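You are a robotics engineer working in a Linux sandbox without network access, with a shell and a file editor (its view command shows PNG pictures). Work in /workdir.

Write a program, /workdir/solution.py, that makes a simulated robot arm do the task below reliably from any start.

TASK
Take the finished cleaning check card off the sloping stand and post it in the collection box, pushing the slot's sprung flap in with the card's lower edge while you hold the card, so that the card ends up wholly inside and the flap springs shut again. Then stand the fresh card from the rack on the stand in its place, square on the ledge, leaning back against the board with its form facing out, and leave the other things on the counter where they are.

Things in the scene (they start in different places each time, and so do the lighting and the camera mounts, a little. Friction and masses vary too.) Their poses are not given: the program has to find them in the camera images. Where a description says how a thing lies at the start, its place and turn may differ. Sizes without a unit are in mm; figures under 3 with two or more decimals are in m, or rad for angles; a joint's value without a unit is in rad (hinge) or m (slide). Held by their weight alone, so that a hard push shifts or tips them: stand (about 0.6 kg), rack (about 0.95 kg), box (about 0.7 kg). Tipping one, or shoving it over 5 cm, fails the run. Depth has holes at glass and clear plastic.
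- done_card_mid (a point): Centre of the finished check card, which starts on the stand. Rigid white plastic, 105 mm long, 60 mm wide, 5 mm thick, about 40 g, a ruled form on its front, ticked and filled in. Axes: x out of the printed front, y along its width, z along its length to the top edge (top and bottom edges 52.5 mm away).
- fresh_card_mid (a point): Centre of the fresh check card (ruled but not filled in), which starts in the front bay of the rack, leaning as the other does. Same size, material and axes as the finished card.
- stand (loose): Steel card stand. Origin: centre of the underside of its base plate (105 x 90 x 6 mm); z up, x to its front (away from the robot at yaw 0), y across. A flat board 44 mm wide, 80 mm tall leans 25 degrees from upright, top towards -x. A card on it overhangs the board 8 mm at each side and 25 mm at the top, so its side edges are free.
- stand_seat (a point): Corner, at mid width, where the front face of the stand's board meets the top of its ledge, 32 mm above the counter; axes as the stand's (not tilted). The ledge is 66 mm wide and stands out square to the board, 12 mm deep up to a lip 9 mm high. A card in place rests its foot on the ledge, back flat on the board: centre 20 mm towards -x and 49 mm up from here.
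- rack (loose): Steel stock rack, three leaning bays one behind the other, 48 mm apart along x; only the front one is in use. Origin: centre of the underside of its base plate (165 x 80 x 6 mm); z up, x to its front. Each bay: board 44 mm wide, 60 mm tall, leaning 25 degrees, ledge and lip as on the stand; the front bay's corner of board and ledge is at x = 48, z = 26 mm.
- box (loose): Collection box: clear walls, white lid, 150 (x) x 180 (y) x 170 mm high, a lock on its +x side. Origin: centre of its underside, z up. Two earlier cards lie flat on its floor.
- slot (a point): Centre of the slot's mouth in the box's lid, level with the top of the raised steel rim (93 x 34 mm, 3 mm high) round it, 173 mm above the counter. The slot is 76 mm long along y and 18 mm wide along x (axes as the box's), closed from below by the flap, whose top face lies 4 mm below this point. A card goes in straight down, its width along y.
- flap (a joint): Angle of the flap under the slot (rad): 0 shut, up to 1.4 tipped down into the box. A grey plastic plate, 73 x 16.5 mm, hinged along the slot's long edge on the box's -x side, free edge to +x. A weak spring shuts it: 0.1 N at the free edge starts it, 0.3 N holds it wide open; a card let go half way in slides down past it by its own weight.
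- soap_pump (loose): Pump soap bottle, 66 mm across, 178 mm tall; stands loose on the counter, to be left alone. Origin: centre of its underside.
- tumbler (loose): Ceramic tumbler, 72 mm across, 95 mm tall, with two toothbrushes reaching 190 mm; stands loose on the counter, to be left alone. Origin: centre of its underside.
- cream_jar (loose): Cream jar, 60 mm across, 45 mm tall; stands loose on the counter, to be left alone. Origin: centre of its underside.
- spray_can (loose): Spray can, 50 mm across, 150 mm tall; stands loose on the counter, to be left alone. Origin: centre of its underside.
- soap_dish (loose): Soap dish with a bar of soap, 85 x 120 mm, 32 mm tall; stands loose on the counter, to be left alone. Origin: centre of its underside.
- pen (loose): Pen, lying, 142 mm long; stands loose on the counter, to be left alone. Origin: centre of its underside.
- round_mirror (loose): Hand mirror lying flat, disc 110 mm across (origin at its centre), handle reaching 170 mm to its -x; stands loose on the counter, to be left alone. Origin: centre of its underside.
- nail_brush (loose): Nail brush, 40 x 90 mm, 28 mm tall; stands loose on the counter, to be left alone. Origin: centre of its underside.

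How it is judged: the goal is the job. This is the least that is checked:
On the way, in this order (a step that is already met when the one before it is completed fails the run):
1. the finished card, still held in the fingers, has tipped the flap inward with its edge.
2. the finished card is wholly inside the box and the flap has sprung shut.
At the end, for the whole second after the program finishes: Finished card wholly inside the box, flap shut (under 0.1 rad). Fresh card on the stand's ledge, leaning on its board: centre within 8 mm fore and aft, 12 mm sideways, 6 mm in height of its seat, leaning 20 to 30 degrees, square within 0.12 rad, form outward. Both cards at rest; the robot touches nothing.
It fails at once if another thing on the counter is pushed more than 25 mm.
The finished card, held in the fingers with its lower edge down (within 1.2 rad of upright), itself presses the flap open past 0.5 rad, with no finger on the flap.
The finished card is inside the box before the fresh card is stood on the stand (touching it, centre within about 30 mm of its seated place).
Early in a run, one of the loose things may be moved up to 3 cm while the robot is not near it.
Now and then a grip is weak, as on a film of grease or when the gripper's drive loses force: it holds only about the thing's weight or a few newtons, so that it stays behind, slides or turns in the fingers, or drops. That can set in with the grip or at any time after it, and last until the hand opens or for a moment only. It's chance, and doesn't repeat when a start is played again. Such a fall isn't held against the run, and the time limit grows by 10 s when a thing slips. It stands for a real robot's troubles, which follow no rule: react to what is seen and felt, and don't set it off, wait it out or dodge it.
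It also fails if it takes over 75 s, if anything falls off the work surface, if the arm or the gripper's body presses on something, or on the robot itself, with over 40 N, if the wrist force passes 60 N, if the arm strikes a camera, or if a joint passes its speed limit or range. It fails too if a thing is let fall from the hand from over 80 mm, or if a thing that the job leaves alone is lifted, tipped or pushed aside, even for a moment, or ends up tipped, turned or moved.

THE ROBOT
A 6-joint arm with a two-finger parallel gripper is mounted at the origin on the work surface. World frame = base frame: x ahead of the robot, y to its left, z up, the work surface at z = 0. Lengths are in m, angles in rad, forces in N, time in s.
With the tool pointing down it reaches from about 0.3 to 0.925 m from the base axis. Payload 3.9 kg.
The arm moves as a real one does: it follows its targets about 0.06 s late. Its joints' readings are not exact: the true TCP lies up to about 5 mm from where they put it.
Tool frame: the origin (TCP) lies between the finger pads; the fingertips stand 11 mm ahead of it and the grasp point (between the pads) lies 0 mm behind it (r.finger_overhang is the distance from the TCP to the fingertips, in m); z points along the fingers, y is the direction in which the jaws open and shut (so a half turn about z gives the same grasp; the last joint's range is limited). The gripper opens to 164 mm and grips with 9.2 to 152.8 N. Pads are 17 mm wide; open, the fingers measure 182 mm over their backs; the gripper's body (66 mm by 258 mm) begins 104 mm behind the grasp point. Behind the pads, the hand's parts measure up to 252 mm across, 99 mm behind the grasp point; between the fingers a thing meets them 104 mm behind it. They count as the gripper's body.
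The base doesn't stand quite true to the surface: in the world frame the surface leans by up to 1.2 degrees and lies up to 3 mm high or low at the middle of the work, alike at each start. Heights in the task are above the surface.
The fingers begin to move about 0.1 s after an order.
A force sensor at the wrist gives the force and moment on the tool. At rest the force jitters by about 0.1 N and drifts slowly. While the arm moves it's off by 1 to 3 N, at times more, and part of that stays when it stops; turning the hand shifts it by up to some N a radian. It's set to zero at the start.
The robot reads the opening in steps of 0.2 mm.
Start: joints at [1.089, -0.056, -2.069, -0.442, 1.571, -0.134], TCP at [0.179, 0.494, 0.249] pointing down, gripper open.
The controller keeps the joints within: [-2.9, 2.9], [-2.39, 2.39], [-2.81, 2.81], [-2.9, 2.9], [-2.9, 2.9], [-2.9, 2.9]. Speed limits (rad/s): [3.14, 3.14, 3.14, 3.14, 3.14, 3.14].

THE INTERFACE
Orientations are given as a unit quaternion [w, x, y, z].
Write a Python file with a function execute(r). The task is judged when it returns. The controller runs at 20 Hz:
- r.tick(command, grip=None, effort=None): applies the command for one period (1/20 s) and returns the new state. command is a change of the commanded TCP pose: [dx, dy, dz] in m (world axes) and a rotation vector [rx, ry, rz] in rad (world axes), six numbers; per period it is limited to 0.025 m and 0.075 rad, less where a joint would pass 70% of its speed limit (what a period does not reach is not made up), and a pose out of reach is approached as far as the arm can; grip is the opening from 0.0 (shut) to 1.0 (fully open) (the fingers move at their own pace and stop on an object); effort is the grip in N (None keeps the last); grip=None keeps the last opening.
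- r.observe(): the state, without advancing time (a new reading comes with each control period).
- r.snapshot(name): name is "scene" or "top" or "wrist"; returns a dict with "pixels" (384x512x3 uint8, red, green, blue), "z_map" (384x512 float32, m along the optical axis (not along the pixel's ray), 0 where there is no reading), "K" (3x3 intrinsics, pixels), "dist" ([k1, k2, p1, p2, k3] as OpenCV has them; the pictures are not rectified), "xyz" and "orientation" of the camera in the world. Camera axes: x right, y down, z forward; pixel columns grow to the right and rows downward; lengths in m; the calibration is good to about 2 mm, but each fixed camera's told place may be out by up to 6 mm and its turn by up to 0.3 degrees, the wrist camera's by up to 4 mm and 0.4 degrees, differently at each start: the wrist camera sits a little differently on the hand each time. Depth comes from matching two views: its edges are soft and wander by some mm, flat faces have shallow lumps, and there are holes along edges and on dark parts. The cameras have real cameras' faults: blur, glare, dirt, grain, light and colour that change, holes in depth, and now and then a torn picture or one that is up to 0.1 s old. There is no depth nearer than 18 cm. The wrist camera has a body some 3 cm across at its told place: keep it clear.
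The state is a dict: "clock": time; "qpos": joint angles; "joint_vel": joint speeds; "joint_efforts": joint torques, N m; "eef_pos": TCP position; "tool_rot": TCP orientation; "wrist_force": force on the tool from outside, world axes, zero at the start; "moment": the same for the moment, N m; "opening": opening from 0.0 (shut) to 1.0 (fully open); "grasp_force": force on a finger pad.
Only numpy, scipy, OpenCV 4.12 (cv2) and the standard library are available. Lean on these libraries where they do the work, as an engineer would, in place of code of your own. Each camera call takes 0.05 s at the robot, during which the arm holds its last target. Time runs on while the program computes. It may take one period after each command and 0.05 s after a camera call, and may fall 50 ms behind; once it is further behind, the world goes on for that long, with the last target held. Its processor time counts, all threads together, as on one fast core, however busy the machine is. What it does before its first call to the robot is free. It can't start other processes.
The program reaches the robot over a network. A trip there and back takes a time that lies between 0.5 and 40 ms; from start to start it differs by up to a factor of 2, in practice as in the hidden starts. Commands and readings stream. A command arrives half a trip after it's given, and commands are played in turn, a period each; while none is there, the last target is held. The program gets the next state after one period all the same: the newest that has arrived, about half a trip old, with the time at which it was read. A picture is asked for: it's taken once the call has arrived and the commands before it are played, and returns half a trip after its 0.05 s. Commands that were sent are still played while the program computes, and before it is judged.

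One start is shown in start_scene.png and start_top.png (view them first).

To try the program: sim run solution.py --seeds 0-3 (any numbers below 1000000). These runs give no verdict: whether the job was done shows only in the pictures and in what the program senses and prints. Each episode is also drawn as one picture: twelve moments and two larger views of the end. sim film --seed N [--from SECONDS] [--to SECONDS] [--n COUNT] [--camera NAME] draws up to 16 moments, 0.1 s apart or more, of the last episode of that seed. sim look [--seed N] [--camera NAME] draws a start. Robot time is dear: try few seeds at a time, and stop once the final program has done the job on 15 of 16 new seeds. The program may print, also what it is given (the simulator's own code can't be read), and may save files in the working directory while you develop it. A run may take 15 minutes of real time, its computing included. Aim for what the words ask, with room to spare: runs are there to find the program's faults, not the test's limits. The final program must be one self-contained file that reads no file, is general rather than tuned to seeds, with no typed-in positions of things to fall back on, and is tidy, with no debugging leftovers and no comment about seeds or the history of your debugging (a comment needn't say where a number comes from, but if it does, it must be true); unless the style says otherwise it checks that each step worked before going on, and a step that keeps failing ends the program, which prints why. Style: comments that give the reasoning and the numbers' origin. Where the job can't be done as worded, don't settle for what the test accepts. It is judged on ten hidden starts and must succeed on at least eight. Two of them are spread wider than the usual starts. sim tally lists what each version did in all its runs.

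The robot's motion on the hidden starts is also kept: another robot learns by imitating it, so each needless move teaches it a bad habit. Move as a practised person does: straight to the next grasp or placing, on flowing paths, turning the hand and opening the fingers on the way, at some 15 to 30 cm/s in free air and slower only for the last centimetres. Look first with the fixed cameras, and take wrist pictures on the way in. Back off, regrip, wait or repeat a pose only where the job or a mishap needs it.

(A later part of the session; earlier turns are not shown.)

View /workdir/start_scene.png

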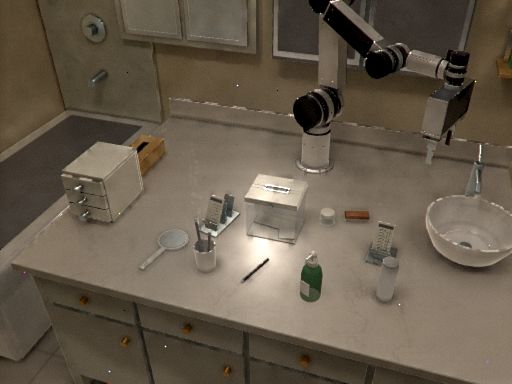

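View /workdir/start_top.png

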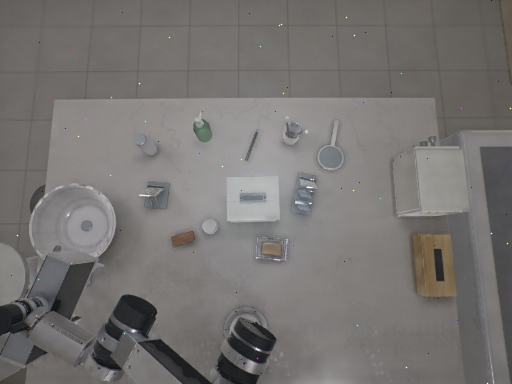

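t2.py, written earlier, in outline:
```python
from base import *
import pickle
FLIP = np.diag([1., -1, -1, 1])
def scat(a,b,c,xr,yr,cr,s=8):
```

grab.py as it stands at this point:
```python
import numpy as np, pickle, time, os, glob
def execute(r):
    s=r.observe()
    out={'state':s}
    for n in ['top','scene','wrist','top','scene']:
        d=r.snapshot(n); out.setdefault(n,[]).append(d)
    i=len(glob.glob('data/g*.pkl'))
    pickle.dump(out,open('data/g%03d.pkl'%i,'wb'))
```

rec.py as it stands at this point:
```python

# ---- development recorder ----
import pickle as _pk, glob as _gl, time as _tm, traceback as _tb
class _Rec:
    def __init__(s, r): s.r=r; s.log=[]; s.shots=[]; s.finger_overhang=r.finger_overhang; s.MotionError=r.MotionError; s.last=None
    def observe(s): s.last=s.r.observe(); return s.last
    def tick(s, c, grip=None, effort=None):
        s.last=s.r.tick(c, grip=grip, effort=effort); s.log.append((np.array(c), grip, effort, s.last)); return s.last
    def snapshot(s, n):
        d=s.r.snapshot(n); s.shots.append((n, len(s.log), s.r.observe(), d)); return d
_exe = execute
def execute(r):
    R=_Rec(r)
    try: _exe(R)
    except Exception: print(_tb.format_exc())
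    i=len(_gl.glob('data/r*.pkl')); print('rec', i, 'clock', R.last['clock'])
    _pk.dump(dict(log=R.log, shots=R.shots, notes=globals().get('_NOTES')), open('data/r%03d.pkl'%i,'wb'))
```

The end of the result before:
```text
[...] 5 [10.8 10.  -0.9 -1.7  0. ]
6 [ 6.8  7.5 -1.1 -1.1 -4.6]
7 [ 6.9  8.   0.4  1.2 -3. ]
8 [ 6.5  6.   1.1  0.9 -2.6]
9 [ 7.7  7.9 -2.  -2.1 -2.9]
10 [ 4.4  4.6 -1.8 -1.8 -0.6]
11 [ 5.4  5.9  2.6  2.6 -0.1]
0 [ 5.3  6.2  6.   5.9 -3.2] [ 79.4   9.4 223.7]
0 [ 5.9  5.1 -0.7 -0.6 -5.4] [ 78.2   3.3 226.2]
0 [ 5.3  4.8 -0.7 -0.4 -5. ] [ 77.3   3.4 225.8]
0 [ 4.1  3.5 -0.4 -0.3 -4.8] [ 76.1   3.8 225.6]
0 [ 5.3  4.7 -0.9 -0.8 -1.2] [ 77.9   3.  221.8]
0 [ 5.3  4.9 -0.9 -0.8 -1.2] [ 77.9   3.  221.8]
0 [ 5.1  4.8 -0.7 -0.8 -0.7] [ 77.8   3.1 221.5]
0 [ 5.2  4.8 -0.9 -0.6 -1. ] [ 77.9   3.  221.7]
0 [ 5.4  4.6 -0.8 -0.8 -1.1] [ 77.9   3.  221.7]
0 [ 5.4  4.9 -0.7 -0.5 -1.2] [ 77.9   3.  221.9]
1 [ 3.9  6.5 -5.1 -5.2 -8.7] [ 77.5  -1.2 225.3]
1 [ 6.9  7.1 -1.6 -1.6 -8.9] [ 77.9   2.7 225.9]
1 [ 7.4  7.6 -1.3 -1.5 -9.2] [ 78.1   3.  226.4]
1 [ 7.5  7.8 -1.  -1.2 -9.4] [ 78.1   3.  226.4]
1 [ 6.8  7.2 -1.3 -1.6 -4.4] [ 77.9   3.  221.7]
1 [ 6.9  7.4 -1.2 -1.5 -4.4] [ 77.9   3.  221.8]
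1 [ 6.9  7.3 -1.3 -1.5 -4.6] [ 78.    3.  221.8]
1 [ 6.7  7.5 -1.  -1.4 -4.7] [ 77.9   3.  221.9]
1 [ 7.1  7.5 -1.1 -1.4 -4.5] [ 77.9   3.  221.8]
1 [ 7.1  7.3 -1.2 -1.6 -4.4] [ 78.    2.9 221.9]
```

```bash
cd /workdir; cat > t5.py <<'E'
from t2 import *
np.set_printoptions(precision=2,suppress=True,linewidth=200)
g=pickle.load(open('data/r001.pkl','rb'));L=g['log']
c=np.cumsum([l[0][:3] for l in L],0)+L[0][3]['eef_pos'];p=np.array([l[3]['eef_pos'] for l in L]);t=np.array([l[3]['clock'] for l in L])
sh=[s[1] for s in g['shots']]
for i in range(30,len(L),2):
    print(i,'%.3f'%t[i],'S' if i in sh or i-1 in sh else ' ','v',(c[i]-c[i-1])*20e3,'err',(p[i]-c[i])*1e3,'err2',(p[i]-c[i-2])*1e3,'F',L[i][3]['wrist_force'])
print([(round(l[3]['opening'],3)) for l in L[:20]])
E
python3 t5.py
```

```text
30 1.817   v [ 158.05 -221.65   15.6 ] err [-10.27  14.73  -0.18] err2 [ 5.54 -7.43  1.38] F [-0.53  0.03 -0.23]
32 1.917   v [ 155.63 -178.88    9.2 ] err [-10.11  12.61   0.47] err2 [ 5.55 -6.95  1.64] F [ 0.39 -0.57  0.19]
34 2.017   v [147.79 -40.14 -11.55] err [-9.59  4.33  1.84] err2 [ 5.41 -3.6   1.27] F [ 0.8  -3.21  0.13]
36 2.117   v [139.94  98.6  -32.29] err [-8.9  -5.1   3.46] err2 [5.27 1.73 0.68] F [ 0.11 -3.61  0.29]
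38 2.217   v [137.52 141.37 -38.69] err [-8.45 -9.63  4.07] err2 [5.33 4.03 0.27] F [ 1.49 -1.73 -0.82]
40 2.317   v [137.52 141.37 -38.69] err [-8.49 -9.91  3.99] err2 [5.26 4.23 0.13] F [ 0.55 -0.89  0.35]
42 2.417   v [137.52 141.37 -38.69] err [-8.66 -9.88  3.79] err2 [ 5.09  4.26 -0.08] F [ 1.32 -0.21  1.07]
44 2.517   v [137.52 141.37 -38.69] err [ -9.49 -10.15   2.6 ] err2 [ 4.26  3.99 -1.27] F [ 1.58 -2.06  0.64]
46 2.617   v [126.1  124.06 -44.88] err [-8.93 -9.35  2.91] err2 [ 4.13  3.73 -1.34] F [ 0.27 -0.08  1.86]
48 2.717   v [ 89.07  67.91 -64.95] err [-6.79 -5.95  4.07] err2 [ 3.16  2.42 -1.86] F [ 1.54  1.23 -0.22]
50 2.875 S v [ 52.03  11.76 -85.03] err [-3.82 -1.56  5.48] err2 [ 2.19  0.84 -2.58] F [-0.17 -0.2   1.84]
52 2.975   v [ 40.61  -5.55 -91.21] err [-2.65  0.3   7.09] err2 [ 1.53 -0.06 -1.96] F [ 0.09 -0.57  0.42]
54 3.133 S v [ 40.61  -5.55 -91.21] err [-1.99  0.88  7.45] err2 [ 2.07  0.32 -1.68] F [-0.49  0.16  2.77]
56 3.233   v [ 40.61  -5.55 -91.21] err [-2.1   0.7   7.72] err2 [ 1.96  0.14 -1.4 ] F [ 0.68 -0.05  0.87]
58 3.392 S v [ 40.61  -5.55 -91.21] err [-1.98  0.78  7.19] err2 [ 2.09  0.23 -1.93] F [ 0.2  -0.41  1.94]
60 3.492   v [ 40.61  -5.55 -91.21] err [-2.15  0.82  7.45] err2 [ 1.91  0.26 -1.67] F [ 0.22 -0.63  0.13]
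62 3.650 S v [ 35.83  -4.89 -80.47] err [-1.95  0.71  6.24] err2 [ 1.82  0.2  -2.23] F [-0.56 -0.98  1.2 ]
64 3.750   v [ 20.31  -2.77 -45.61] err [-1.42  0.51  4.1 ] err2 [ 1.05  0.18 -1.45] F [ 0.29 -1.48 -0.71]
66 3.850   v [  4.78  -0.65 -10.75] err [-0.66  0.18  1.08] err2 [ 0.16  0.07 -0.76] F [ 0.29 -0.67 -1.32]
68 3.950   v [0. 0. 0.] err [-0.25  0.12  0.1 ] err2 [-0.2   0.12 -0.02] F [ 0.27 -0.47 -0.25]
70 4.050   v [0. 0. 0.] err [-0.2   0.16  0.17] err2 [-0.2   0.16  0.17] F [ 0.3  -0.41 -0.06]
72 4.150   v [0. 0. 0.] err [-0.14  0.19  0.23] err2 [-0.14  0.19  0.23] F [ 0.48 -0.46 -0.15]
74 4.367 S v [ 4.83 -0.65  1.47] err [-0.01  0.46  0.45] err2 [0.29 0.42 0.54] F [-0.07 -0.29 -0.02]
76 4.467   v [20.5  -2.77  6.23] err [-1.18  0.61 -0.52] err2 [ 0.43  0.39 -0.03] F [-1.47 -0.87 -0.47]
78 4.567   v [36.17 -4.89 10.99] err [-2.34  0.88 -1.3 ] err2 [ 0.93  0.44 -0.3 ] F [-1.25 -0.77  0.41]
80 4.667   v [36.17 -4.89 10.99] err [-2.33  1.   -1.17] err2 [ 1.43  0.5  -0.03] F [ 0.1  -1.3   1.41]
82 4.767   v [20.5  -2.77  6.23] err [-1.05  0.74 -0.12] err2 [1.45 0.41 0.63] F [ 1.83 -1.81  1.29]
84 4.867   v [ 4.83 -0.65  1.47] err [0.22 0.39 0.56] err2 [1.04 0.28 0.81] F [ 1.94 -0.85  0.58]
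86 4.967   v [0. 0. 0.] err [0.49 0.27 0.49] err2 [0.54 0.26 0.5 ] F [ 0.58 -0.79  0.36]
88 5.067   v [0. 0. 0.] err [0.21 0.3  0.24] err2 [0.21 0.3  0.24] F [-0.04 -0.87  0.22]
90 5.167   v [0. 0. 0.] err [0.16 0.28 0.31] err2 [0.16 0.28 0.31] F [-0.05 -0.72  0.01]
92 5.325 S v [-11.06   1.51  19.16] err [ 0.85  0.19 -0.41] err2 [0.17 0.29 0.75] F [-0.19 -0.95 -1.26]
94 5.425   v [-46.95   6.4   81.32] err [ 3.32 -0.14 -3.73] err2 [-0.36  0.37  2.64] F [ 2.12 -1.13 -1.11]
96 5.525   v [-82.84  11.29 143.48] err [ 5.65 -0.67 -8.07] err2 [-1.86  0.35  4.92] F [ 1.85 -0.72 -0.07]
98 5.625   v [-93.9   12.8  162.65] err [ 6.69 -0.62 -9.59] err2 [-2.57  0.65  6.46] F [ 0.69 -0.69  0.63]
100 5.725   v [-93.9   12.8  162.65] err [ 6.8  -0.43 -9.38] err2 [-2.59  0.85  6.88] F [0.12 0.08 1.13]
102 5.825   v [-93.9   12.8  162.65] err [ 6.74 -0.36 -9.27] err2 [-2.65  0.92  6.99] F [-0.93 -0.83  0.26]
104 5.925   v [-88.81   5.81 159.58] err [ 6.46 -0.01 -9.1 ] err2 [-2.67  0.92  7.01] F [-0.33  0.18  0.75]
106 6.025   v [-38.15 -63.63 129.13] err [ 3.71  3.93 -7.32] err2 [-1.74 -0.2   6.57] F [-2.25  0.16  0.07]
108 6.125   v [  46.32 -179.44   78.35] err [-2.08 11.53 -4.34] err2 [ 0.44 -3.52  4.76] F [-3.77  1.83  1.21]
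110 6.225   v [  96.98 -248.88   47.9 ] err [-6.54 17.14 -2.87] err2 [ 2.26 -6.51  2.46] F [-2.95  1.24  1.86]
112 6.325   v [ 102.07 -255.87   44.84] err [-7.13 18.13 -2.35] err2 [ 3.07 -7.46  2.13] F [-0.23  0.37 -0.08]
114 6.425   v [ 102.07 -255.87   44.84] err [-7.   17.88 -1.89] err2 [ 3.21 -7.71  2.6 ] F [0.49 1.55 0.98]
116 6.525   v [ 102.07 -255.87   44.84] err [-6.86 17.78 -1.47] err2 [ 3.34 -7.81  3.01] F [-0.62 -0.93 -0.4 ]
118 6.625   v [  99.42 -249.21   43.67] err [-6.72 17.44 -1.38] err2 [ 3.36 -7.82  3.04] F [-0.6  -2.66 -0.52]
120 6.725   v [  73.03 -183.08   32.08] err [-5.24 13.69 -0.73] err2 [ 2.91 -6.75  2.85] F [ 2.03 -0.75  0.69]
122 6.825   v [ 29.04 -72.79  12.76] err [-2.42  6.36  0.41] err2 [ 1.58 -3.68  2.17] F [ 2.76 -3.86  1.41]
124 6.925   v [ 2.65 -6.65  1.17] err [-0.41  1.24  1.13] err2 [ 0.32 -0.6   1.45] F [ 1.47 -2.31  0.92]
126 7.025   v [0. 0. 0.] err [-0.11  0.65  1.06] err2 [-0.11  0.65  1.06] F [ 0.06 -0.55  0.09]
128 7.125   v [0. 0. 0.] err [-0.12  0.73  0.9 ] err2 [-0.12  0.73  0.9 ] F [ 0.08 -0.63  0.2 ]
130 7.342 S v [-0.94 -7.06 -0.84] err [0.09 1.03 0.74] err2 [0.04 0.67 0.7 ] F [ 0.1  -0.53  0.21]
132 7.442   v [-10.28 -77.3   -9.18] err [0.97 4.81 1.26] err2 [ 0.25 -0.66  0.61] F [1.16 1.   0.95]
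134 7.542   v [ -25.85 -194.43  -23.09] err [ 2.16 12.23  2.  ] err2 [-0.04 -4.29  0.04] F [ 1.33  1.91 -0.31]
136 7.642   v [ -35.18 -264.67  -31.44] err [ 2.88 17.5   2.59] err2 [-0.47 -7.72 -0.4 ] F [ 1.61  1.15 -1.36]
138 7.742   v [ -36.12 -271.73  -32.27] err [ 3.01 18.18  2.77] err2 [-0.61 -8.99 -0.45] F [ 0.75 -0.4   0.58]
140 7.842   v [ -36.12 -271.73  -32.27] err [ 2.95 18.01  2.8 ] err2 [-0.66 -9.17 -0.42] F [-0.1  -0.83  0.87]
142 7.942   v [ -36.12 -271.73  -32.27] err [ 2.92 17.92  2.82] err2 [-0.69 -9.26 -0.41] F [ 0.74 -1.26  0.73]
144 8.042   v [ -36.12 -271.73  -32.27] err [ 2.9  17.88  2.83] err2 [-0.71 -9.29 -0.4 ] F [ 0.53 -1.25 -0.08]
146 8.142   v [ -36.12 -271.73  -32.27] err [ 2.88 17.87  2.83] err2 [-0.74 -9.31 -0.4 ] F [-0.13 -1.    0.73]
148 8.242   v [ -36.12 -271.73  -32.27] err [ 2.82 17.86  2.86] err2 [-0.79 -9.31 -0.37] F [ 1.32  0.05 -1.72]
150 8.342   v [ -36.12 -271.73  -32.27] err [ 2.84 17.85  3.58] err2 [-0.78 -9.32  0.35] F [-0.34 -0.53  1.06]
152 8.442   v [ -36.12 -271.73  -32.27] err [ 2.8  17.85  3.71] err2 [-0.81 -9.33  0.48] F [ 0.04 -0.5   0.07]
154 8.542   v [ -36.12 -271.73  -32.27] err [ 2.77 17.84  3.72] err2 [-0.84 -9.33  0.49] F [0.21 0.01 1.45]
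156 8.642   v [ -36.12 -271.73  -32.27] err [ 2.75 17.83  3.72] err2 [-0.86 -9.34  0.49] F [-0.13 -1.24  1.18]
158 8.742   v [ -36.12 -271.73  -32.27] err [ 2.73 17.82  3.71] err2 [-0.88 -9.35  0.48] F [0.31 0.39 1.3 ]
160 8.842   v [ -36.12 -271.73  -32.27] err [ 2.09 18.35  2.58] err2 [-1.53 -8.83 -0.64] F [ 0.48 -0.62  0.46]
162 8.942   v [ -36.12 -271.73  -32.27] err [ 1.97 18.5   2.33] err2 [-1.65 -8.67 -0.9 ] F [-0.34 -0.71 -0.58]
164 9.042   v [ -36.12 -271.73  -32.27] err [ 1.99 18.52  2.36] err2 [-1.63 -8.65 -0.86] F [ 0.82 -0.78  1.09]
166 9.142   v [ -25.01 -238.91  -43.82] err [ 1.42 16.86  2.96] err2 [-1.52 -8.31 -0.98] F [-0.43 -0.46  1.55]
168 9.242   v [  11.03 -132.44  -81.28] err [-0.86 10.32  5.24] err2 [-0.77 -5.92 -1.83] F [-0.8  -4.88  0.57]
170 9.342   v [  47.08  -25.97 -118.74] err [-3.53  2.69  7.88] err2 [ 0.4  -2.23 -3.18] F [-0.03 -3.17  0.32]
172 9.442   v [  58.19    6.85 -130.29] err [-4.33 -1.45 10.02] err2 [ 1.37 -1.13 -2.88] F [ 0.26 -1.31  0.81]
174 9.542   v [  58.19    6.85 -130.29] err [-4.15 -1.54 10.27] err2 [ 1.67 -0.86 -2.75] F [-0.11 -0.38  0.8 ]
176 9.642   v [  58.19    6.85 -130.29] err [-4.04 -1.42 10.26] err2 [ 1.78 -0.73 -2.77] F [ 0.22 -0.36  0.09]
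178 9.742   v [  58.19    6.85 -130.29] err [-4.   -1.41 10.25] err2 [ 1.82 -0.73 -2.77] F [-0.02 -1.27  1.19]
180 9.842   v [  51.34    6.05 -114.94] err [-3.66 -1.35  9.43] err2 [ 1.74 -0.72 -2.67] F [ 0.26 -0.51  0.53]
182 9.942   v [ 29.1    3.43 -65.14] err [-2.47 -1.05  6.2 ] err2 [ 1.07 -0.64 -1.72] F [ 0.22 -0.27 -0.96]
184 10.042   v [  6.86   0.81 -15.35] err [-0.96 -0.56  2.39] err2 [ 0.21 -0.42 -0.23] F [ 0.76  0.06 -0.69]
186 10.142   v [0. 0. 0.] err [-0.1  -0.24  1.03] err2 [-0.02 -0.23  0.86] F [ 0.4  -0.35  0.46]
188 10.242   v [0. 0. 0.] err [ 0.15 -0.1   1.11] err2 [ 0.15 -0.1   1.11] F [ 0.13 -0.57  0.94]
190 10.342   v [0. 0. 0.] err [0.23 0.04 1.1 ] err2 [0.23 0.04 1.1 ] F [ 0.04 -0.67  1.04]
[1.0, 1.0, 0.985, 0.95, 0.909, 0.865, 0.82, 0.774, 0.729, 0.684, 0.645, 0.629, 0.623, 0.621, 0.621, 0.62, 0.62, 0.62, 0.62, 0.62]
```

```bash
cd /workdir; cat > solution.py <<'E'
"""Post the finished check card in the box, then stand the fresh card in its place.

Both cards are held by their side edges, which turns the card's face to the wrist camera:
one picture then shows both how the card sits in the fingers and where it has to go.
Everything is found by its shape in depth, because light and colour change too much.

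Poses are 4x4 matrices in the counter's frame (z = height above the counter). The "hand" frame
is the tool frame turned half round its x axis, so that its axes run like a held card's:
x to the camera's side, y along the jaws, z from the fingertips up to the wrist.
"""
from collections import deque

import cv2
import numpy as np
from numpy.linalg import inv, norm
from scipy import ndimage
from scipy.spatial.transform import Rotation

# ---- Sizes from the task's description (m, rad) ----
DT = 0.05
LEAN = np.radians(25)
HALF_T, HALF_W, HALF_L = 0.0025, 0.030, 0.0525  # half a card's thickness, width and length
BOARD_HALF_W = 0.022
STAND_CARD_Z, RACK_CARD_Z = 0.081, 0.075        # height of a seated card's centre
LID_Z, RIM_Z = 0.170, 0.173
FULL_OPENING, TIP, PAD_HALF_W = 0.164, 0.011, 0.0085

# ---- Choices ----
CLEAR_Z = 0.205       # travelling height: 15 mm over the tallest thing, the toothbrushes
FREE, NEAR, FINE = 0.27, 0.12, 0.045  # m/s in free air, on the way in, in the last centimetre
TURN_RATE = 1.0       # rad/s; two thirds of what the controller allows
OPEN = 0.084          # 12 mm to spare at each side of a card, yet narrow enough beside the box
GRIP_FORCE = 25.0     # N; the card weighs 0.4 N, but its weight also twists it in the pads
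TOUCH, BUMP = 5.0, 12.0  # N; above the force sensor's error when creeping and when moving
SHALLOW, DEEP = 0.013, 0.032  # length of card between the fingers; see Job.run
TRIES = 4


class Failure(Exception):
    """The job can't go on."""


class Mishap(Exception):
    """This try at a step failed; the card must be looked for and taken again."""


# ---------------------------------------------------------------- geometry

def pose(p=(0, 0, 0), yaw=0.0, pitch=0.0, roll=0.0):
    T = np.eye(4)
    T[:3, :3] = Rotation.from_euler("ZYX", [yaw, pitch, roll]).as_matrix()
    T[:3, 3] = p
    return T


def quat_pose(p, q):
    T = pose(p)
    T[:3, :3] = Rotation.from_quat(q, scalar_first=True).as_matrix()
    return T


def coords(T):
    """x, y, z, yaw, pitch, roll. Yaw is kept within half a turn of the bearing from the base,
    so that blending two of these never winds the last joint through its limit."""
    yaw, pitch, roll = Rotation.from_matrix(T[:3, :3]).as_euler("ZYX")
    bearing = np.arctan2(T[1, 3], T[0, 3])
    return np.r_[T[:3, 3], bearing + (yaw - bearing + np.pi) % (2 * np.pi) - np.pi, pitch, roll]


def apply(T, pts):
    return np.asarray(pts) @ T[:3, :3].T + T[:3, 3]


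def grid(*axes):
    return np.stack(np.meshgrid(*axes, indexing="ij"), -1).reshape(-1, len(axes))


def fit_plane(uv, w, bands):
    """w = a u + b v + c, refitted to the points within each narrower band."""
    A = np.c_[uv, np.ones(len(w))]
    keep = np.ones(len(w), bool)
    for band in bands:
        abc = np.linalg.lstsq(A[keep], w[keep], rcond=None)[0]
        keep = abs(w - A @ abc) < band
    return abc


def rounded(points, radius=0.07):
    """A polyline with its corners rounded by quadratic Bezier curves."""
    t = np.linspace(0, 1, 12)[:, None]
    out = [points[0]]
    for i in range(1, len(points) - 1):
        ends = []
        for j in (i - 1, i + 1):
            leg = points[j] - points[i]
            share = 1.0 if j in (0, len(points) - 1) else 0.5
            ends.append(points[i] + leg * min(share, radius / max(norm(leg), 1e-9)))
        out.extend((1 - t) ** 2 * ends[0] + 2 * t * (1 - t) * points[i] + t ** 2 * ends[1])
    return np.array(out + [points[-1]])


def reachable(hand):
    """Whether the arm can take this pose with room to spare at the elbow and the last joint.
    The link lengths were fitted to the robot's own joint and TCP readings."""
    shoulder_z, upper, fore, wrist_link, side, tool = 0.2735, 0.423, 0.3556, 0.2226, 0.0702, 0.2943
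    wrist = apply(hand, (0, 0, tool))
    base = np.arctan2(wrist[1], wrist[0]) - np.arcsin(min(side / norm(wrist[:2]), 1))
    out = np.array([np.cos(base), np.sin(base), 0])
    tilt = np.arctan2(hand[:3, 2] @ out, hand[2, 2])
    link = np.cos(tilt) * out - [0, 0, np.sin(tilt)]
    joint4 = wrist - wrist_link * link
    reach, rise = joint4 @ out, joint4[2] - shoulder_z
    cos_elbow = (reach ** 2 + rise ** 2 - upper ** 2 - fore ** 2) / (2 * upper * fore)
    last = np.arctan2(link @ hand[:3, 1], link @ hand[:3, 0])
    off_column = rise > 0 or (reach > 0.16 and joint4[2] > 0.11)
    return np.cos(2.74) < cos_elbow < np.cos(0.45) and abs(last) < 2.8 and off_column


FLIP = np.diag([1.0, -1.0, -1.0, 1.0])           # tool frame <-> hand frame
FINGERTIP = np.array([0, 0, -TIP])
FOOT = pose((0, 0, -HALF_L))                     # middle of a card's lower edge
HEEL = pose((-HALF_T, 0, -HALF_L))               # the same, at the card's back
UP = np.array([0, 0, 1.0])


# ---------------------------------------------------------------- seeing

class View:
    """One picture, with the camera's pose T in whichever frame the points are wanted."""
    rays = {}

    def __init__(self, shot, T=None):
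        self.shot, self.z, self.K = shot, shot["z_map"], shot["K"]
        self.T = quat_pose(shot["xyz"], shot["orientation"]) if T is None else T

    def cloud(self):
        """A point per pixel; NaN where there is no depth."""
        key = self.K.tobytes()
        if key not in self.rays:
            uv = np.indices(self.z.shape, np.float32)[::-1].reshape(2, -1).T.copy()
            xy = cv2.undistortPoints(uv[:, None], self.K, self.shot["dist"])
            self.rays[key] = np.dstack([xy.reshape(*self.z.shape, 2), np.ones_like(self.z)])
        z = np.where(self.z > 0, self.z, np.nan)
        return cv2.transform(self.rays[key] * z[..., None], self.T[:3])

    def points_near(self, centre, half):
        p = self.cloud()
        centre = np.asarray(centre, float)
        return p[cv2.inRange(p, centre - half, centre + half) > 0].astype(float)

    def project(self, pts):
        """Pixels and depths. The lenses' tangential terms are too small to matter here."""
        c = apply(inv(self.T), pts)
        xy = c[..., :2] / c[..., 2:]
        r2 = (xy ** 2).sum(-1, keepdims=True)
        k1, k2, _, _, k3 = self.shot["dist"]
        xy = xy * (1 + r2 * (k1 + r2 * (k2 + r2 * k3)))
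        return xy * self.K[[0, 1], [0, 1]] + self.K[:2, 2], c[..., 2]

    def gap(self, pts):
        """How far behind each point the seen surface lies; NaN where unknown."""
        uv, z = self.project(pts)
        u, v = np.moveaxis(np.rint(uv).astype(int), -1, 0)
        h, w = self.z.shape
        seen = self.z[v.clip(0, h - 1), u.clip(0, w - 1)]
        return np.where((seen > 0) & (u >= 0) & (u < w) & (v >= 0) & (v < h), seen - z, np.nan)


def in_reach(p):
    radius = np.hypot(p[..., 0], p[..., 1])
    return (radius > 0.28) & (radius < 0.925) & (p[..., 0] > 0.2)


def counter_coords(view):
    """The counter's height and lean in the world, as this camera sees it."""
    p = view.cloud()[::3, ::3]
    p = p[in_reach(p) & (abs(p[..., 2]) < 0.035)]
    a, b, c = fit_plane(p[:, :2], p[:, 2], (0.015, 0.008, 0.006, 0.006))
    return np.array([0, 0, c, 0, -np.arctan(a), np.arctan(b)])


def find_lid(top):
    """The slot's pose, from the 150 x 180 mm flat patch at the lid's height; or None."""
    p = top.cloud()
    labels, n = ndimage.label(ndimage.binary_opening(in_reach(p) & (abs(p[..., 2] - LID_Z) < 0.015)))
    for k in 1 + np.argsort(-np.bincount(labels.ravel())[1:])[:3]:
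        (x, y), (a, b), deg = cv2.minAreaRect(p[labels == k][:, :2])
        if abs(min(a, b) - 0.153) < 0.018 and abs(max(a, b) - 0.183) < 0.018:
            return pose((x, y, RIM_Z), np.radians((deg + (180 if a > b else 90)) % 180 - 90))
    return None


# Probe points, in a seated card's frame: some on a surface, some in the free air beside it.
CARD_PROBES = (grid([HALF_T], np.linspace(-0.024, 0.024, 5), [-0.03, -0.01, 0.015, 0.04]),
               np.r_[grid([HALF_T], [-0.04, 0.04], [-0.01, 0.015, 0.04]),
                     grid([HALF_T], [-0.02, 0, 0.02], [0.066])])
BOARD_PROBES = (grid([-HALF_T], np.linspace(-0.017, 0.017, 5), [-0.035, -0.02, 0, 0.02]),
                grid([-HALF_T], [-0.031, 0.031], [-0.02, 0, 0.02]))


def match(view, probes, centres, yaw):
    """Score, up to 1, for a leaning plate at each centre. Hidden probes count for nothing,
    but seeing through the plate, or seeing a surface beside it, counts against it."""
    turn = pose(yaw=yaw, pitch=-LEAN)
    on, beside = (view.gap(centres[:, None] + apply(turn, p)) for p in probes)
    ray = centres[0] - view.T[:3, 3]
    off = on * max(abs(turn[:3, 0] @ ray) / norm(ray), 0.3) / 0.009
    fit = np.maximum(1 - off ** 2, np.where(off > 0, -1, 0))
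    return np.nan_to_num(fit).mean(1) - (abs(beside) < 0.02).mean(1)


def find_cards(top, scene, slot):
    """Rough poses of the finished and the fresh card, or None."""
    clouds = [v.cloud().reshape(-1, 3) for v in (top, scene)]
    clouds = [p[in_reach(p) & (p[:, 2] > 0.05) & (p[:, 2] < CLEAR_Z)] for p in clouds]
    clouds = [p[(abs(apply(inv(slot), p)[:, :2]) > [0.09, 0.10]).any(1)] for p in clouds]
    pts = np.concatenate(clouds)
    high = pts[abs(pts[:, 2] - 0.11) < 0.015]  # the height of a seated card's upper third
    cells = tuple(np.rint((high[:, :2] + [0, 1]) / 0.01).astype(int).T)
    count = np.zeros((100, 200), int)
    np.add.at(count, cells, 1)
    labels, n = ndimage.label(count > 1, np.ones((3, 3)))
    steps, yaws = np.arange(-7, 8) * 0.004, np.arange(-0.9, 0.91, 0.1)
    found = []
    for k in range(1, n + 1):
        blob = high[labels[cells] == k, :2]
        if len(blob) < 20 or np.ptp(blob, axis=0).max() > 0.15:
            continue
        mid = np.median(blob, 0)
        if ((norm(pts[:, :2] - mid, axis=1) < 0.04) & (pts[:, 2] > 0.142)).sum() > 12:
            continue  # part of something taller than a card
        centres = grid(mid[0] + 0.012 + steps, mid[1] + steps, [STAND_CARD_Z - 0.003])
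        # The two cameras may disagree by a centimetre, so each takes its best score close by.
        score = sum(ndimage.maximum_filter(
            np.reshape([match(v, CARD_PROBES, centres, yaw) for yaw in yaws], (len(yaws), 15, 15)),
            (1, slack, slack)) for v, slack in ((top, 3), (scene, 5))).reshape(len(yaws), -1)
        weight = np.clip(score - score.max() + 0.15, 0, None)
        x, y, _ = np.average(centres, 0, weight.sum(0))
        yaw = np.average(yaws, 0, weight.sum(1))
        # Only the rack has more boards, 80 mm high, behind its card.
        q = apply(inv(pose((x, y, 0), yaw)), clouds[0])
        boards = (abs(q - [-0.095, 0, 0.07]) < [0.05, 0.04, 0.017]).all(1).sum()
        found.append((score.max(), boards, x, y, yaw))
    best = sorted(sorted(found, reverse=True)[:2], key=lambda c: c[1])
    if len(best) < 2 or min(c[0] for c in best) < 0.4 or best[1][1] < best[0][1] + 8:
        return None
    return [pose((x, y, z), yaw, -LEAN)
            for (_, _, x, y, yaw), z in zip(best, (STAND_CARD_Z, RACK_CARD_Z))]


def finger_error(view, opening):
    """Where the open fingers are seen less where they are, for a view in the hand's frame.
    Depth gives x and y, from their front and inner faces. It blurs their tips, so z comes
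    from how far apart the dark pads' tips look in the colour picture."""
    half = opening / 2
    p = view.points_near((0, 0, 0.014), (0.02, half + 0.016, 0.016))
    errors, columns = [], []
    for side in (1, -1):
        x, y = p[:, 0], p[:, 1] * side - half
        x, y = x[y > -0.012], y[y > -0.012]
        if len(x) < 100:
            return None
        front, inner = np.percentile(x, 85), np.percentile(y, 20)
        for _ in range(3):
            on_front, on_inner = abs(y - inner - 0.0045) < 0.0025, abs(x - front + 0.007) < 0.004
            if min(on_front.sum(), on_inner.sum()) < 15:
                return None
            front, inner = np.median(x[on_front]), np.median(y[on_inner])
        errors.append((front - PAD_HALF_W, inner * side))
        uv, depth = view.project([(front - d, side * (half + inner), -TIP) for d in (0.004, 0.011)])
        u, (v0, v1) = round(uv[:, 0].mean()), uv[:, 1].astype(int)
        edge = np.diff(view.shot["pixels"][v0:v1 + 1, u - 6:u + 7].mean((0, 2))) * side
        k = edge[1:-1].argmax() + 1
        w = edge[k - 1:k + 2].clip(1e-6)
        columns.append(u - 5.5 + k + (w[2] - w[0]) / w.sum())
    z = depth.mean() - view.K[0, 0] * opening / (columns[1] - columns[0])
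    return np.r_[np.mean(errors, 0), z]


def fit_leaning(view, guess, probes, half_width, span):
    """Fit a leaning plate near the seated-card pose `guess`, using its face over the heights
    `span`. Returns the pose, not yet slid along the plate, and the points near it; or None."""
    face_x = probes[0][0, 0]
    steps = np.arange(-8, 9) * 0.005  # things may have been moved 3 cm since they were seen
    centres = guess[:3, 3] + grid(steps, steps, [0])
    yaws = coords(guess)[3] + np.array([0, -0.2, 0.2])
    score = np.array([match(view, probes, centres, yaw) for yaw in yaws])
    i, j = np.unravel_index(score.argmax(), score.shape)
    T = pose(centres[j], yaws[i], -LEAN)
    pts = view.points_near(centres[j], 0.075)
    for band in (0.007, 0.004, 0.002, 0.0015):
        q = apply(inv(T), pts) - [face_x, 0, 0]
        q = q[(abs(q[:, 0]) < band) & (abs(q[:, 1]) < half_width + 0.01)
              & (q[:, 2] > span[0]) & (q[:, 2] < span[1])]
        if len(q) < 250:
            return None
        left, right = np.percentile(q[:, 1], [3, 97])
        q = q[(q[:, 1] > left + 0.002) & (q[:, 1] < right - 0.002)]
        a, b, c = fit_plane(q[:, 1:], q[:, 0], (band, band))
        mid = (left + right) / 2
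        x, y, z, yaw, pitch, _ = coords(T @ pose((c + a * mid, mid, 0), -np.arctan(a), np.arctan(b)))
        T = pose((x, y, z), yaw, pitch)  # its lower edge is level
    if abs(right - left - 1.85 * half_width) > 0.008 or abs(pitch + LEAN) > 0.2:
        return None
    return T, apply(inv(T), pts)


def edge_along(q, sign):
    """The upper (+1) or lower (-1) end of a card's points: the median over 4 mm wide strips."""
    strips = np.floor(q[:, 1] / 0.004).astype(int)
    return sign * np.median([(sign * q[strips == k, 2]).max() for k in np.unique(strips)])


def fit_seated_card(view, guess):
    fit = fit_leaning(view, guess, CARD_PROBES, HALF_W, (-0.03, 0.04))
    if fit is None:
        return None
    T, q = fit
    top = edge_along(q[(abs(q[:, 0]) < 0.004) & (abs(q[:, 1]) < 0.02) & (q[:, 2] < 0.075)], 1)
    return T @ pose((0, 0, top - HALF_L)) if abs(top - HALF_L) < 0.02 else None


def fit_empty_seat(view, guess):
    """The pose of a card seated on the board seen near `guess`; lean and height are known."""
    fit = fit_leaning(view, guess, BOARD_PROBES, BOARD_HALF_W, (-0.04, 0.02))
    if fit is None:
        return None
    T, q = fit
    on = (abs(q - [-HALF_T, 0, -0.01]) < [0.0015, BOARD_HALF_W, 0.03]).all(1)
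    level = q[on, 2].mean()  # the fit is surest in the middle of the part that was seen
    T = pose(apply(T, (0, 0, level)), coords(T)[3], -LEAN)
    return T @ pose((0, 0, (guess[2, 3] - T[2, 3]) / np.cos(LEAN)))


def fit_held_card(view):
    """The card's pose in the hand's frame, or None. The pads fix all but its pitch about the
    jaws' axis and its place in the x-z plane, so this is a line fit in that plane."""
    p = view.points_near((0.04, 0, -0.04), (0.08, 0.02, 0.08))
    close = p[np.hypot(p[:, 0], p[:, 2]) < 0.06]
    if len(close) < 100:
        return None
    pitches = np.radians(np.arange(-100, 20, 2))
    offsets = np.outer(np.cos(pitches), close[:, 0]) - np.outer(np.sin(pitches), close[:, 2])
    bins = np.arange(-0.02, 0.0201, 0.002)
    votes = np.array([np.histogram(o, bins)[0] for o in offsets])
    i, j = np.unravel_index(votes.argmax(), votes.shape)
    T = pose(pitch=pitches[i]) @ pose((bins[j] + 0.001, 0, 0))
    for band in (0.003, 0.002, 0.0012):
        q = apply(inv(T), p)
        q = q[(abs(q[:, 0]) < band) & (q[:, 2] > -0.11)]
        if len(q) < 100:
            return None
        slope, offset = np.polyfit(q[:, 2], q[:, 0], 1)
        T = T @ pose((offset, 0, 0), pitch=np.arctan(slope))
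    foot = edge_along(q, -1)
    return T @ pose((-HALF_T, 0, foot + HALF_L)) if foot < -0.03 else None


def fit_slot(view, guess):
    """The slot's pose, by matching its raised rim in a 1 mm relief map of the lid; or None."""
    q = apply(inv(guess), view.points_near(guess[:3, 3], (0.11, 0.11, 0.02)))
    q = q[(abs(q[:, :2]) < [0.065, 0.095]).all(1)]
    if len(q) < 3000:
        return None
    lid = q[abs(q[:, 2] - np.median(q[:, 2])) < 0.005][::5]
    a, b, c = fit_plane(lid[:, :2], lid[:, 2], (0.002, 0.0015, 0.0015))
    relief = (q[:, 2] - a * q[:, 0] - b * q[:, 1] - c) / 0.003
    q, relief = q[abs(relief) < 2], relief[abs(relief) < 2]
    x, y = abs(np.mgrid[-22:23, -52:53])
    rim = (x <= 17) & (y <= 46) & ((x > 9) | (y > 38))
    template = (rim - rim.mean()).astype(np.float32)
    best = []
    for yaw in np.arange(-0.15, 0.151, 0.03):
        ij = np.rint(apply(pose(yaw=-yaw), q)[:, :2] * 1000).astype(int) + [80, 110]
        cell = ij[:, 0] * 221 + ij[:, 1]
        total, n = (np.bincount(cell, w, 161 * 221).reshape(161, 221) for w in (relief, None))
        image = (total / n.clip(1)).astype(np.float32)
        score = cv2.matchTemplate(image, template, cv2.TM_CCORR) / (template ** 2).sum()
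        weight = np.clip(score - 0.95 * score.max(), 0, None) + 1e-12
        centre = (np.array(ndimage.center_of_mass(weight)) + [22 - 80, 52 - 110]) / 1000
        best.append((score.max(), yaw, *apply(pose(yaw=yaw), (*centre, 0))[:2]))
    best = np.array(best)
    if best[:, 0].max() < 0.25:  # a whole rim scores about 1
        return None
    yaw, x, y = np.average(best[:, 1:], 0, np.clip(best[:, 0] - 0.93 * best[:, 0].max(), 0, None))
    return guess @ pose((x, y, a * x + b * y + c + RIM_Z - LID_Z), yaw)


def flap_is_shut(view, slot):
    """Whether the slot shows a flat floor about 4 mm below its rim."""
    gap = view.gap(apply(slot, grid([-0.003, 0, 0.003], np.linspace(-0.025, 0.025, 11), [-0.004])))
    return (abs(gap) < 0.004).mean() > 0.6


# ---------------------------------------------------------------- moving

class Arm:
    """Moves a target along paths at even speed and commands its running mean over 0.4 s.
    That eases every start, stop and change of goal, so that moves flow into one another."""
    WINDOW = np.hanning(10)[1:-1] / np.hanning(10).sum()

    def __init__(self, r, counter):
        self.r, self.counter = r, counter
        self.opening, self.holding = None, False
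        self.forces = deque(maxlen=8)
        # The wrist camera's mount as told, read while the arm is still at rest.
        self.state = r.observe()
        shot = r.snapshot("wrist")
        self.mount = inv(counter @ self.hand()) @ View(shot).T
        self.mount_errors = []
        self.calibrate(shot)
        self.sync()

    def hand(self):
        return inv(self.counter) @ quat_pose(self.state["eef_pos"], self.state["tool_rot"]) @ FLIP

    def width(self):
        return self.state["opening"] * FULL_OPENING

    def target(self):
        return pose(self.trail[-1][:3], *self.trail[-1][3:])

    def sync(self):
        """At rest: take the hand's place as the commanded one, so no error builds up."""
        self.sent = self.hand()
        self.trail = deque([coords(self.sent)] * len(self.WINDOW), len(self.WINDOW))

    def step(self, target):
        self.trail.append(target)
        mean = self.WINDOW @ np.array(self.trail)
        old, self.sent = self.counter @ self.sent, pose(mean[:3], *mean[3:])
        new = self.counter @ self.sent
        turn = Rotation.from_matrix(new[:3, :3] @ old[:3, :3].T).as_rotvec()
        grip = None if self.opening is None else self.opening / FULL_OPENING
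        self.state = self.r.tick(np.r_[new[:3, 3] - old[:3, 3], turn], grip=grip, effort=GRIP_FORCE)
        self.forces.append(self.state["wrist_force"])
        if self.holding and self.width() < 2 * HALF_W - 0.006:
            self.holding = False
            raise Mishap("the card slipped out of the fingers")

    def follow(self, targets, guard=None):
        """Returns False if the hand met a force over `guard`; it then stays where it is."""
        before = np.median(self.forces, 0) if guard else None
        for target in targets:
            self.step(target)
            if guard and norm(self.forces[-1] - before) > guard:
                self.trail.extend([coords(self.hand())] * len(self.WINDOW))
                return False
        return True

    def wait(self, ticks):
        self.follow([self.trail[-1]] * ticks)

    def move(self, goal, speed, via=(), lead=FINGERTIP, guard=None, settle=False):
        """Take the hand to `goal`, its point `lead` rounding the points `via`. Unless told to
        settle it returns with the hand still about 0.25 s behind, ready for the next move."""
        start, end = self.trail[-1], coords(goal)
        path = rounded([apply(self.target(), lead), *via, apply(goal, lead)])
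        along = np.r_[0, np.cumsum(norm(np.diff(path, axis=0), axis=1))]
        ticks = max(1, round(max(along[-1] / speed, norm(end[3:] - start[3:]) / TURN_RATE) / DT))
        share = np.arange(1, ticks + 1) / ticks
        angles = start[3:] + np.outer(share, end[3:] - start[3:])
        points = np.transpose([np.interp(share * along[-1], along, c) for c in path.T])
        targets = list(np.c_[points - Rotation.from_euler("ZYX", angles).apply(lead), angles])
        return self.follow(targets + [end] * (len(self.WINDOW) * settle), guard)

    def travel(self, goal, lead=FINGERTIP):
        """Go to `goal` with the point `lead` passing over everything on the counter."""
        a, b = apply(self.target(), lead), apply(goal, lead)
        via = []
        if norm(a[:2] - b[:2]) > 0.05:
            via = [np.r_[p[:2], CLEAR_Z] for p in (a, b) if p[2] < CLEAR_Z - 0.002]
            # The elbow folds up near the base, so a chord that passes too close is bowed out.
            mid = (a + b) / 2
            wanted = min(norm(a[:2]), norm(b[:2]), 0.42)
            if norm(mid[:2]) < wanted - 0.01:
                bow = np.r_[mid[:2] * wanted / norm(mid[:2]), max(mid[2], CLEAR_Z)]
                via.insert(int(a[2] < CLEAR_Z - 0.002), bow)
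        self.move(goal, FREE, via, lead)

    def close(self):
        self.opening = 0.0
        for _ in range(20):
            before = self.width()
            self.wait(1)
            if abs(self.width() - before) < 0.0005 and self.width() < OPEN - 0.01:
                break
        self.sync()
        if abs(self.width() - 2 * HALF_W) > 0.004:
            raise Mishap("the fingers did not close on the card's edges")
        self.holding = True

    def release(self):
        self.holding, self.opening = False, OPEN
        for _ in range(20):
            self.wait(1)
            if self.width() > 2 * HALF_W + 0.008:
                return
        raise Failure("the fingers do not open")

    def calibrate(self, shot):
        error = finger_error(View(shot, self.mount), self.width())
        if error is not None and abs(error).max() < 0.008:  # else the fingers were misread
            self.mount_errors.append(error)

    def look(self):
        """A wrist picture, as a view in the counter's frame and one in the hand's frame."""
        shot = self.r.snapshot("wrist")
        if not self.holding and abs(self.width() - OPEN) < 0.001:
            self.calibrate(shot)
        mount = pose(-np.median(self.mount_errors or [np.zeros(3)], 0)) @ self.mount
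        hand = inv(self.counter) @ View(shot).T @ inv(self.mount)
        return View(shot, hand @ mount), View(shot, mount)


# ---------------------------------------------------------------- the job

def grip_pose(overlap, angle):
    """The hand's pose in the card's frame: `overlap` of the card's top between the fingers,
    and the hand tipped by `angle` from the card's axis towards its front."""
    return pose((0, 0, HALF_L - overlap + TIP * np.cos(angle)), pitch=angle)


def raised(T, height):
    return pose(height * UP) @ T


class Job:
    def __init__(self, r):
        for _ in range(TRIES):
            views = [View(r.snapshot(name)) for name in ("top", "scene")]
            planes = [counter_coords(v) for v in views]
            for view, plane in zip(views, planes):
                view.T = inv(pose(plane[:3], *plane[3:])) @ view.T
            self.slot = find_lid(views[0])
            cards = None if self.slot is None else find_cards(*views, self.slot)
            if cards:
                break
        else:
            raise Failure("the fixed cameras do not show the box, the stand and the rack")
        self.stand, self.rack = cards  # each as the pose of a card seated in it
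        plane = np.mean(planes, 0)
        self.arm = Arm(r, pose(plane[:3], *plane[3:]))

    def run(self):
        self.stand, held = self.take(self.stand, SHALLOW)
        self.post(held)
        self.rack, held = self.take(self.rack, DEEP)
        self.seat(held)

    def sight(self, fit, guess, what):
        """Fit something in a wrist picture; after a bad picture, stop and take another."""
        for _ in range(3):
            view, in_hand = self.arm.look()
            found = fit(view, guess)
            if found is not None:
                return found, in_hand
            self.arm.wait(4)
        raise Mishap(f"{what} is not where it was expected")

    def take(self, card, overlap):
        arm = self.arm
        arm.opening = OPEN
        for angle in np.radians([15, 20, 25, 30]):
            if reachable(card @ grip_pose(overlap, angle)):
                break
        above = grip_pose(0, angle)
        arm.travel(card @ above @ pose((0, 0, 0.085)))
        arm.move(card @ above @ pose((0, 0, 0.055)), NEAR)
        first, _ = self.sight(fit_seated_card, card, "the card")
        note("card0", card); note("card1", first)
        arm.move(first @ above @ pose((0, 0, 0.008)), NEAR)
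        card, _ = self.sight(fit_seated_card, first, "the card")
        note("card2", card); note("mount", np.array(arm.mount_errors))
        grip = grip_pose(overlap, angle)
        if not arm.move(card @ grip, 0.08, guard=BUMP):
            raise Mishap("bump")
        arm.wait(5)
        arm.close()
        held = inv(arm.hand()) @ card
        note("held0", held)
        arm.move(card @ pose((0.002, 0, 0.02)) @ inv(held), NEAR)
        return card, held

    def post(self, held):
        arm = self.arm

        def over(height):
            return self.slot @ pose((0.002, 0, height)) @ inv(held @ FOOT)
        lead = (held @ FOOT)[:3, 3]
        arm.travel(over(0.055), lead)
        arm.move(over(0.035), 0.08)
        note("slot0", self.slot)
        self.slot, in_hand = self.sight(fit_slot, self.slot, "the slot")
        note("slot1", self.slot); note("held1", fit_held_card(in_hand))
        arm.move(over(0.010), 0.08)
        self.slot, in_hand = self.sight(fit_slot, self.slot, "the slot")
        held = fit_held_card(in_hand)
        note("slot2", self.slot); note("held2", held)
        tips = apply(over(0), grid([-PAD_HALF_W, PAD_HALF_W], [0], [-TIP]))
        depth = tips[:, 2].min() - self.slot[2, 3] - 0.0025
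        note("depth", depth)
        ok = (arm.move(over(-0.004), 0.06, guard=BUMP) and arm.move(over(0.008 - depth), NEAR, guard=BUMP)
              and arm.move(over(-depth), FINE, guard=TOUCH, settle=True))
        note("ok", ok)
        arm.release()
        arm.sync()
        arm.move(raised(arm.target(), 0.035), NEAR)
        view, _ = arm.look()
        slot = fit_slot(view, self.slot)
        note("slot3", slot); note("shut", flap_is_shut(view, slot))

    def seat(self, held):
        arm = self.arm

        def over(out, up):
            return self.stand @ HEEL @ pose((out, 0, up), pitch=0.035) @ inv(held @ HEEL)
        lead = (held @ HEEL)[:3, 3]
        arm.travel(over(0.025, 0.135), lead)
        arm.move(over(0.02, 0.105), NEAR)
        note("stand0", self.stand)
        self.stand, in_hand = self.sight(fit_empty_seat, self.stand, "the stand")
        note("stand1", self.stand); note("held1", fit_held_card(in_hand))
        arm.move(over(0.004, 0.035), NEAR)
        view, in_hand = arm.look()
        note("stand2", fit_empty_seat(view, self.stand))
        held = fit_held_card(in_hand)
        note("held2", held)
        ok = (arm.move(over(0.002, 0.010), 0.08, guard=BUMP)
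              and arm.move(over(0.0005, 0.0005), FINE, guard=TOUCH, settle=True))
        note("ok", ok)
        arm.release()
        arm.move(arm.target() @ pose((0, 0, 0.075)), 0.18, settle=True)
        card, _ = self.sight(fit_seated_card, self.stand, "the card")
        note("final", card); note("rel", inv(self.stand) @ card)


def execute(r):
    try:
        Job(r).run()
    except Failure as why:
        print("Stopped:", why)
E
cat >> rec.py <<'E'
def note(k, v):
    if isinstance(v, np.ndarray) and v.shape == (4, 4):
        v = np.r_[v[:3, 3] * 1e3, np.degrees(Rotation.from_matrix(v[:3, :3]).as_euler('ZYX'))].round(1)
    elif isinstance(v, (np.ndarray, float)): v = np.round(np.array(v) * 1e3, 1).tolist()
    print(k, v)
np.set_printoptions(suppress=True, linewidth=200)
E
cat > t6.py <<'E'
exec(open('solution.py').read()); exec(open('rec.py').read())
import pickle,time
for i in range(12):
    g=pickle.load(open('data/g%03d.pkl'%i,'rb'));t=time.time()
    for k in (0,1):
        vs=[View(g[n][k]) for n in('top','scene')]
        for v in vs: p=counter_coords(v); v.T=inv(pose(p[:3],*p[3:]))@v.T
        slot=find_lid(vs[0]); c=find_cards(*vs,slot)
        print(i,coords(slot)[[0,1,3]].round(3),[coords(x)[[0,1,3]].round(3) for x in c] if c else None,round(time.time()-t,2))
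for f in (0,1):
    g=pickle.load(open('data/r%03d.pkl'%f,'rb'));sh=g['shots']
    vs=[View(s[3]) for s in sh[:2]];pl=[counter_coords(v) for v in vs]
    for v,p in zip(vs,pl): v.T=inv(pose(p[:3],*p[3:]))@v.T
    p=np.mean(pl,0);W=pose(p[:3],*p[3:]);slot=find_lid(vs[0]); c=find_cards(*vs,slot);note('c',c[0]);note('s',slot)
    for k,s in enumerate(sh[2:]):
        v=View(s[3]);v.T=inv(W)@v.T;t=time.time()
        x=fit_seated_card(v,c[0]) if k<7 else fit_slot(v,slot) if k<9 else fit_seated_card(v,c[1])
        note('%d %.3f'%(k,time.time()-t),x)
        if k in(7,8):print(flap_is_shut(v,x))
E
OMP_NUM_THREADS=1 python3 t6.py
```

```text
Traceback (most recent call last):
  File "/workdir/t6.py", line 8, in <module>
    slot=find_lid(vs[0]); c=find_cards(*vs,slot)
  File "<string>", line 187, in find_lid
cv2.error: OpenCV(4.12.0) /io/opencv/modules/imgproc/src/convhull.cpp:143: error: (-215:Assertion failed) total >= 0 && (depth == CV_32F || depth == CV_32S) in function 'convexHull'
```

```bash
cd /workdir; sed -i 's/xy = cv2.undistortPoints(uv\[:, None\], self.K, self.shot\["dist"\])/&/; s/cv2.minAreaRect(p\[labels == k\]\[:, :2\])/cv2.minAreaRect(p[labels == k][:, :2].copy())/' solution.py; OMP_NUM_THREADS=1 python3 t6.py
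```

```text
0 [ 0.527  0.023 -0.245] [array([ 0.463, -0.351,  0.02 ]), array([ 0.506,  0.227, -0.287])] 0.22
0 [ 0.528  0.022 -0.227] [array([ 0.464, -0.348,  0.049]), array([ 0.505,  0.225, -0.341])] 0.38
1 [0.456 0.055 0.025] [array([ 0.613, -0.318, -0.239]), array([ 0.566,  0.303, -0.009])] 0.11
1 [0.456 0.054 0.047] [array([ 0.611, -0.318, -0.238]), array([0.567, 0.303, 0.026])] 0.25
2 [ 0.536 -0.021 -0.204] [array([ 0.406, -0.199, -0.262]), array([ 0.445,  0.394, -0.1  ])] 0.09
2 [ 0.536 -0.021 -0.201] [array([ 0.404, -0.203, -0.299]), array([ 0.446,  0.392, -0.08 ])] 0.18
3 [0.638 0.004 0.222] [array([ 0.415, -0.3  , -0.193]), array([0.405, 0.327, 0.1  ])] 0.11
3 [0.637 0.002 0.221] [array([ 0.416, -0.298, -0.021]), array([0.406, 0.327, 0.035])] 0.21
4 [ 0.567  0.092 -0.215] [array([ 0.511, -0.216, -0.214]), array([0.512, 0.351, 0.053])] 0.09
4 [ 0.566  0.092 -0.22 ] [array([ 0.513, -0.216, -0.184]), array([0.511, 0.353, 0.041])] 0.18
5 [ 0.629  0.065 -0.087] [array([ 0.412,  0.319, -0.181]), array([ 0.453, -0.217, -0.139])] 0.1
5 [ 0.63   0.065 -0.107] [array([ 0.412,  0.319, -0.25 ]), array([ 0.452, -0.218, -0.127])] 0.19
6 [ 0.571  0.072 -0.062] [array([ 0.592,  0.239, -0.127]), array([ 0.592, -0.394,  0.106])] 0.16
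6 [ 0.57   0.072 -0.059] [array([ 0.594,  0.239, -0.074]), array([ 0.595, -0.392,  0.133])] 0.33
7 [ 0.681 -0.029 -0.12 ] [array([ 0.493, -0.319,  0.052]), array([ 0.461,  0.303, -0.004])] 0.17
7 [ 0.681 -0.028 -0.138] [array([ 0.49 , -0.321,  0.   ]), array([0.461, 0.302, 0.029])] 0.34
8 [ 0.503 -0.005  0.151] [array([ 0.556,  0.183, -0.036]), array([ 0.521, -0.404, -0.162])] 0.11
8 [ 0.503 -0.005  0.138] [array([ 0.558,  0.182, -0.002]), array([ 0.521, -0.404, -0.191])] 0.2
9 [0.556 0.036 0.134] [array([0.575, 0.362, 0.221]), array([ 0.549, -0.284, -0.189])] 0.17
9 [0.553 0.035 0.132] [array([0.576, 0.361, 0.223]), array([ 0.549, -0.283, -0.245])] 0.34
10 [ 0.522  0.085 -0.236] [array([ 0.508,  0.42 , -0.02 ]), array([ 0.612, -0.188, -0.024])] 0.16
10 [ 0.521  0.085 -0.224] [array([ 0.503,  0.418, -0.013]), array([ 0.612, -0.187, -0.   ])] 0.32
11 [ 0.558 -0.022 -0.175] [array([ 0.618, -0.268,  0.128]), array([0.64 , 0.24 , 0.082])] 0.17
11 [ 0.56  -0.023 -0.187] [array([ 0.618, -0.27 ,  0.229]), array([0.64 , 0.238, 0.028])] 0.34
c [ 405.8 -199.2   81.   -15.   -25.     0. ]
s [536.4 -21.  173.  -11.7   0.    0. ]
0 0.042 [ 397.1 -199.4   82.1  -11.3  -24.4    0. ]
1 0.016 [ 397.3 -199.9   82.1  -12.1  -24.5    0. ]
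2 0.015 [ 397.4 -199.8   82.3  -12.   -25.     0. ]
3 0.016 [ 397.3 -200.1   82.2  -11.2  -25.1   -0. ]
4 0.016 [ 397.5 -200.3   81.9  -12.   -25.2    0. ]
5 0.016 [ 397.5 -200.3   81.9  -12.1  -25.1   -0. ]
6 0.017 [ 397.1 -199.8   82.5  -11.6  -25.2    0. ]
7 0.046 [540.8  -9.7 174.6 -10.5   0.    0. ]
True
8 0.036 [540.9  -9.5 174.6 -10.9   0.    0. ]
True
9 0.017 [437.4 392.2  74.5  -8.9 -25.2   0. ]
c [592.  238.6  81.   -7.3 -25.    0. ]
s [570.8  72.2 173.   -3.5   0.    0. ]
0 0.015 [589.7 243.2  84.   -4.4 -25.4  -0. ]
1 0.015 [589.9 242.7  84.5  -5.  -24.5  -0. ]
2 0.016 [590.2 242.5  84.3  -4.9 -25.1  -0. ]
3 0.015 [590.1 242.7  84.4  -4.2 -25.1   0. ]
4 0.016 [590.1 243.   84.4  -4.1 -25.2   0. ]
5 0.017 [589.9 242.8  84.4  -4.2 -25.    0. ]
6 0.017 [590.2 242.9  84.6  -4.  -24.4   0. ]
7 0.037 [593.5  73.2 176.1  -2.3   0.    0. ]
True
8 0.038 [593.4  73.2 176.2  -2.1   0.    0. ]
True
9 0.018 [ 594.9 -388.7   76.9   10.5  -25.2    0. ]
```

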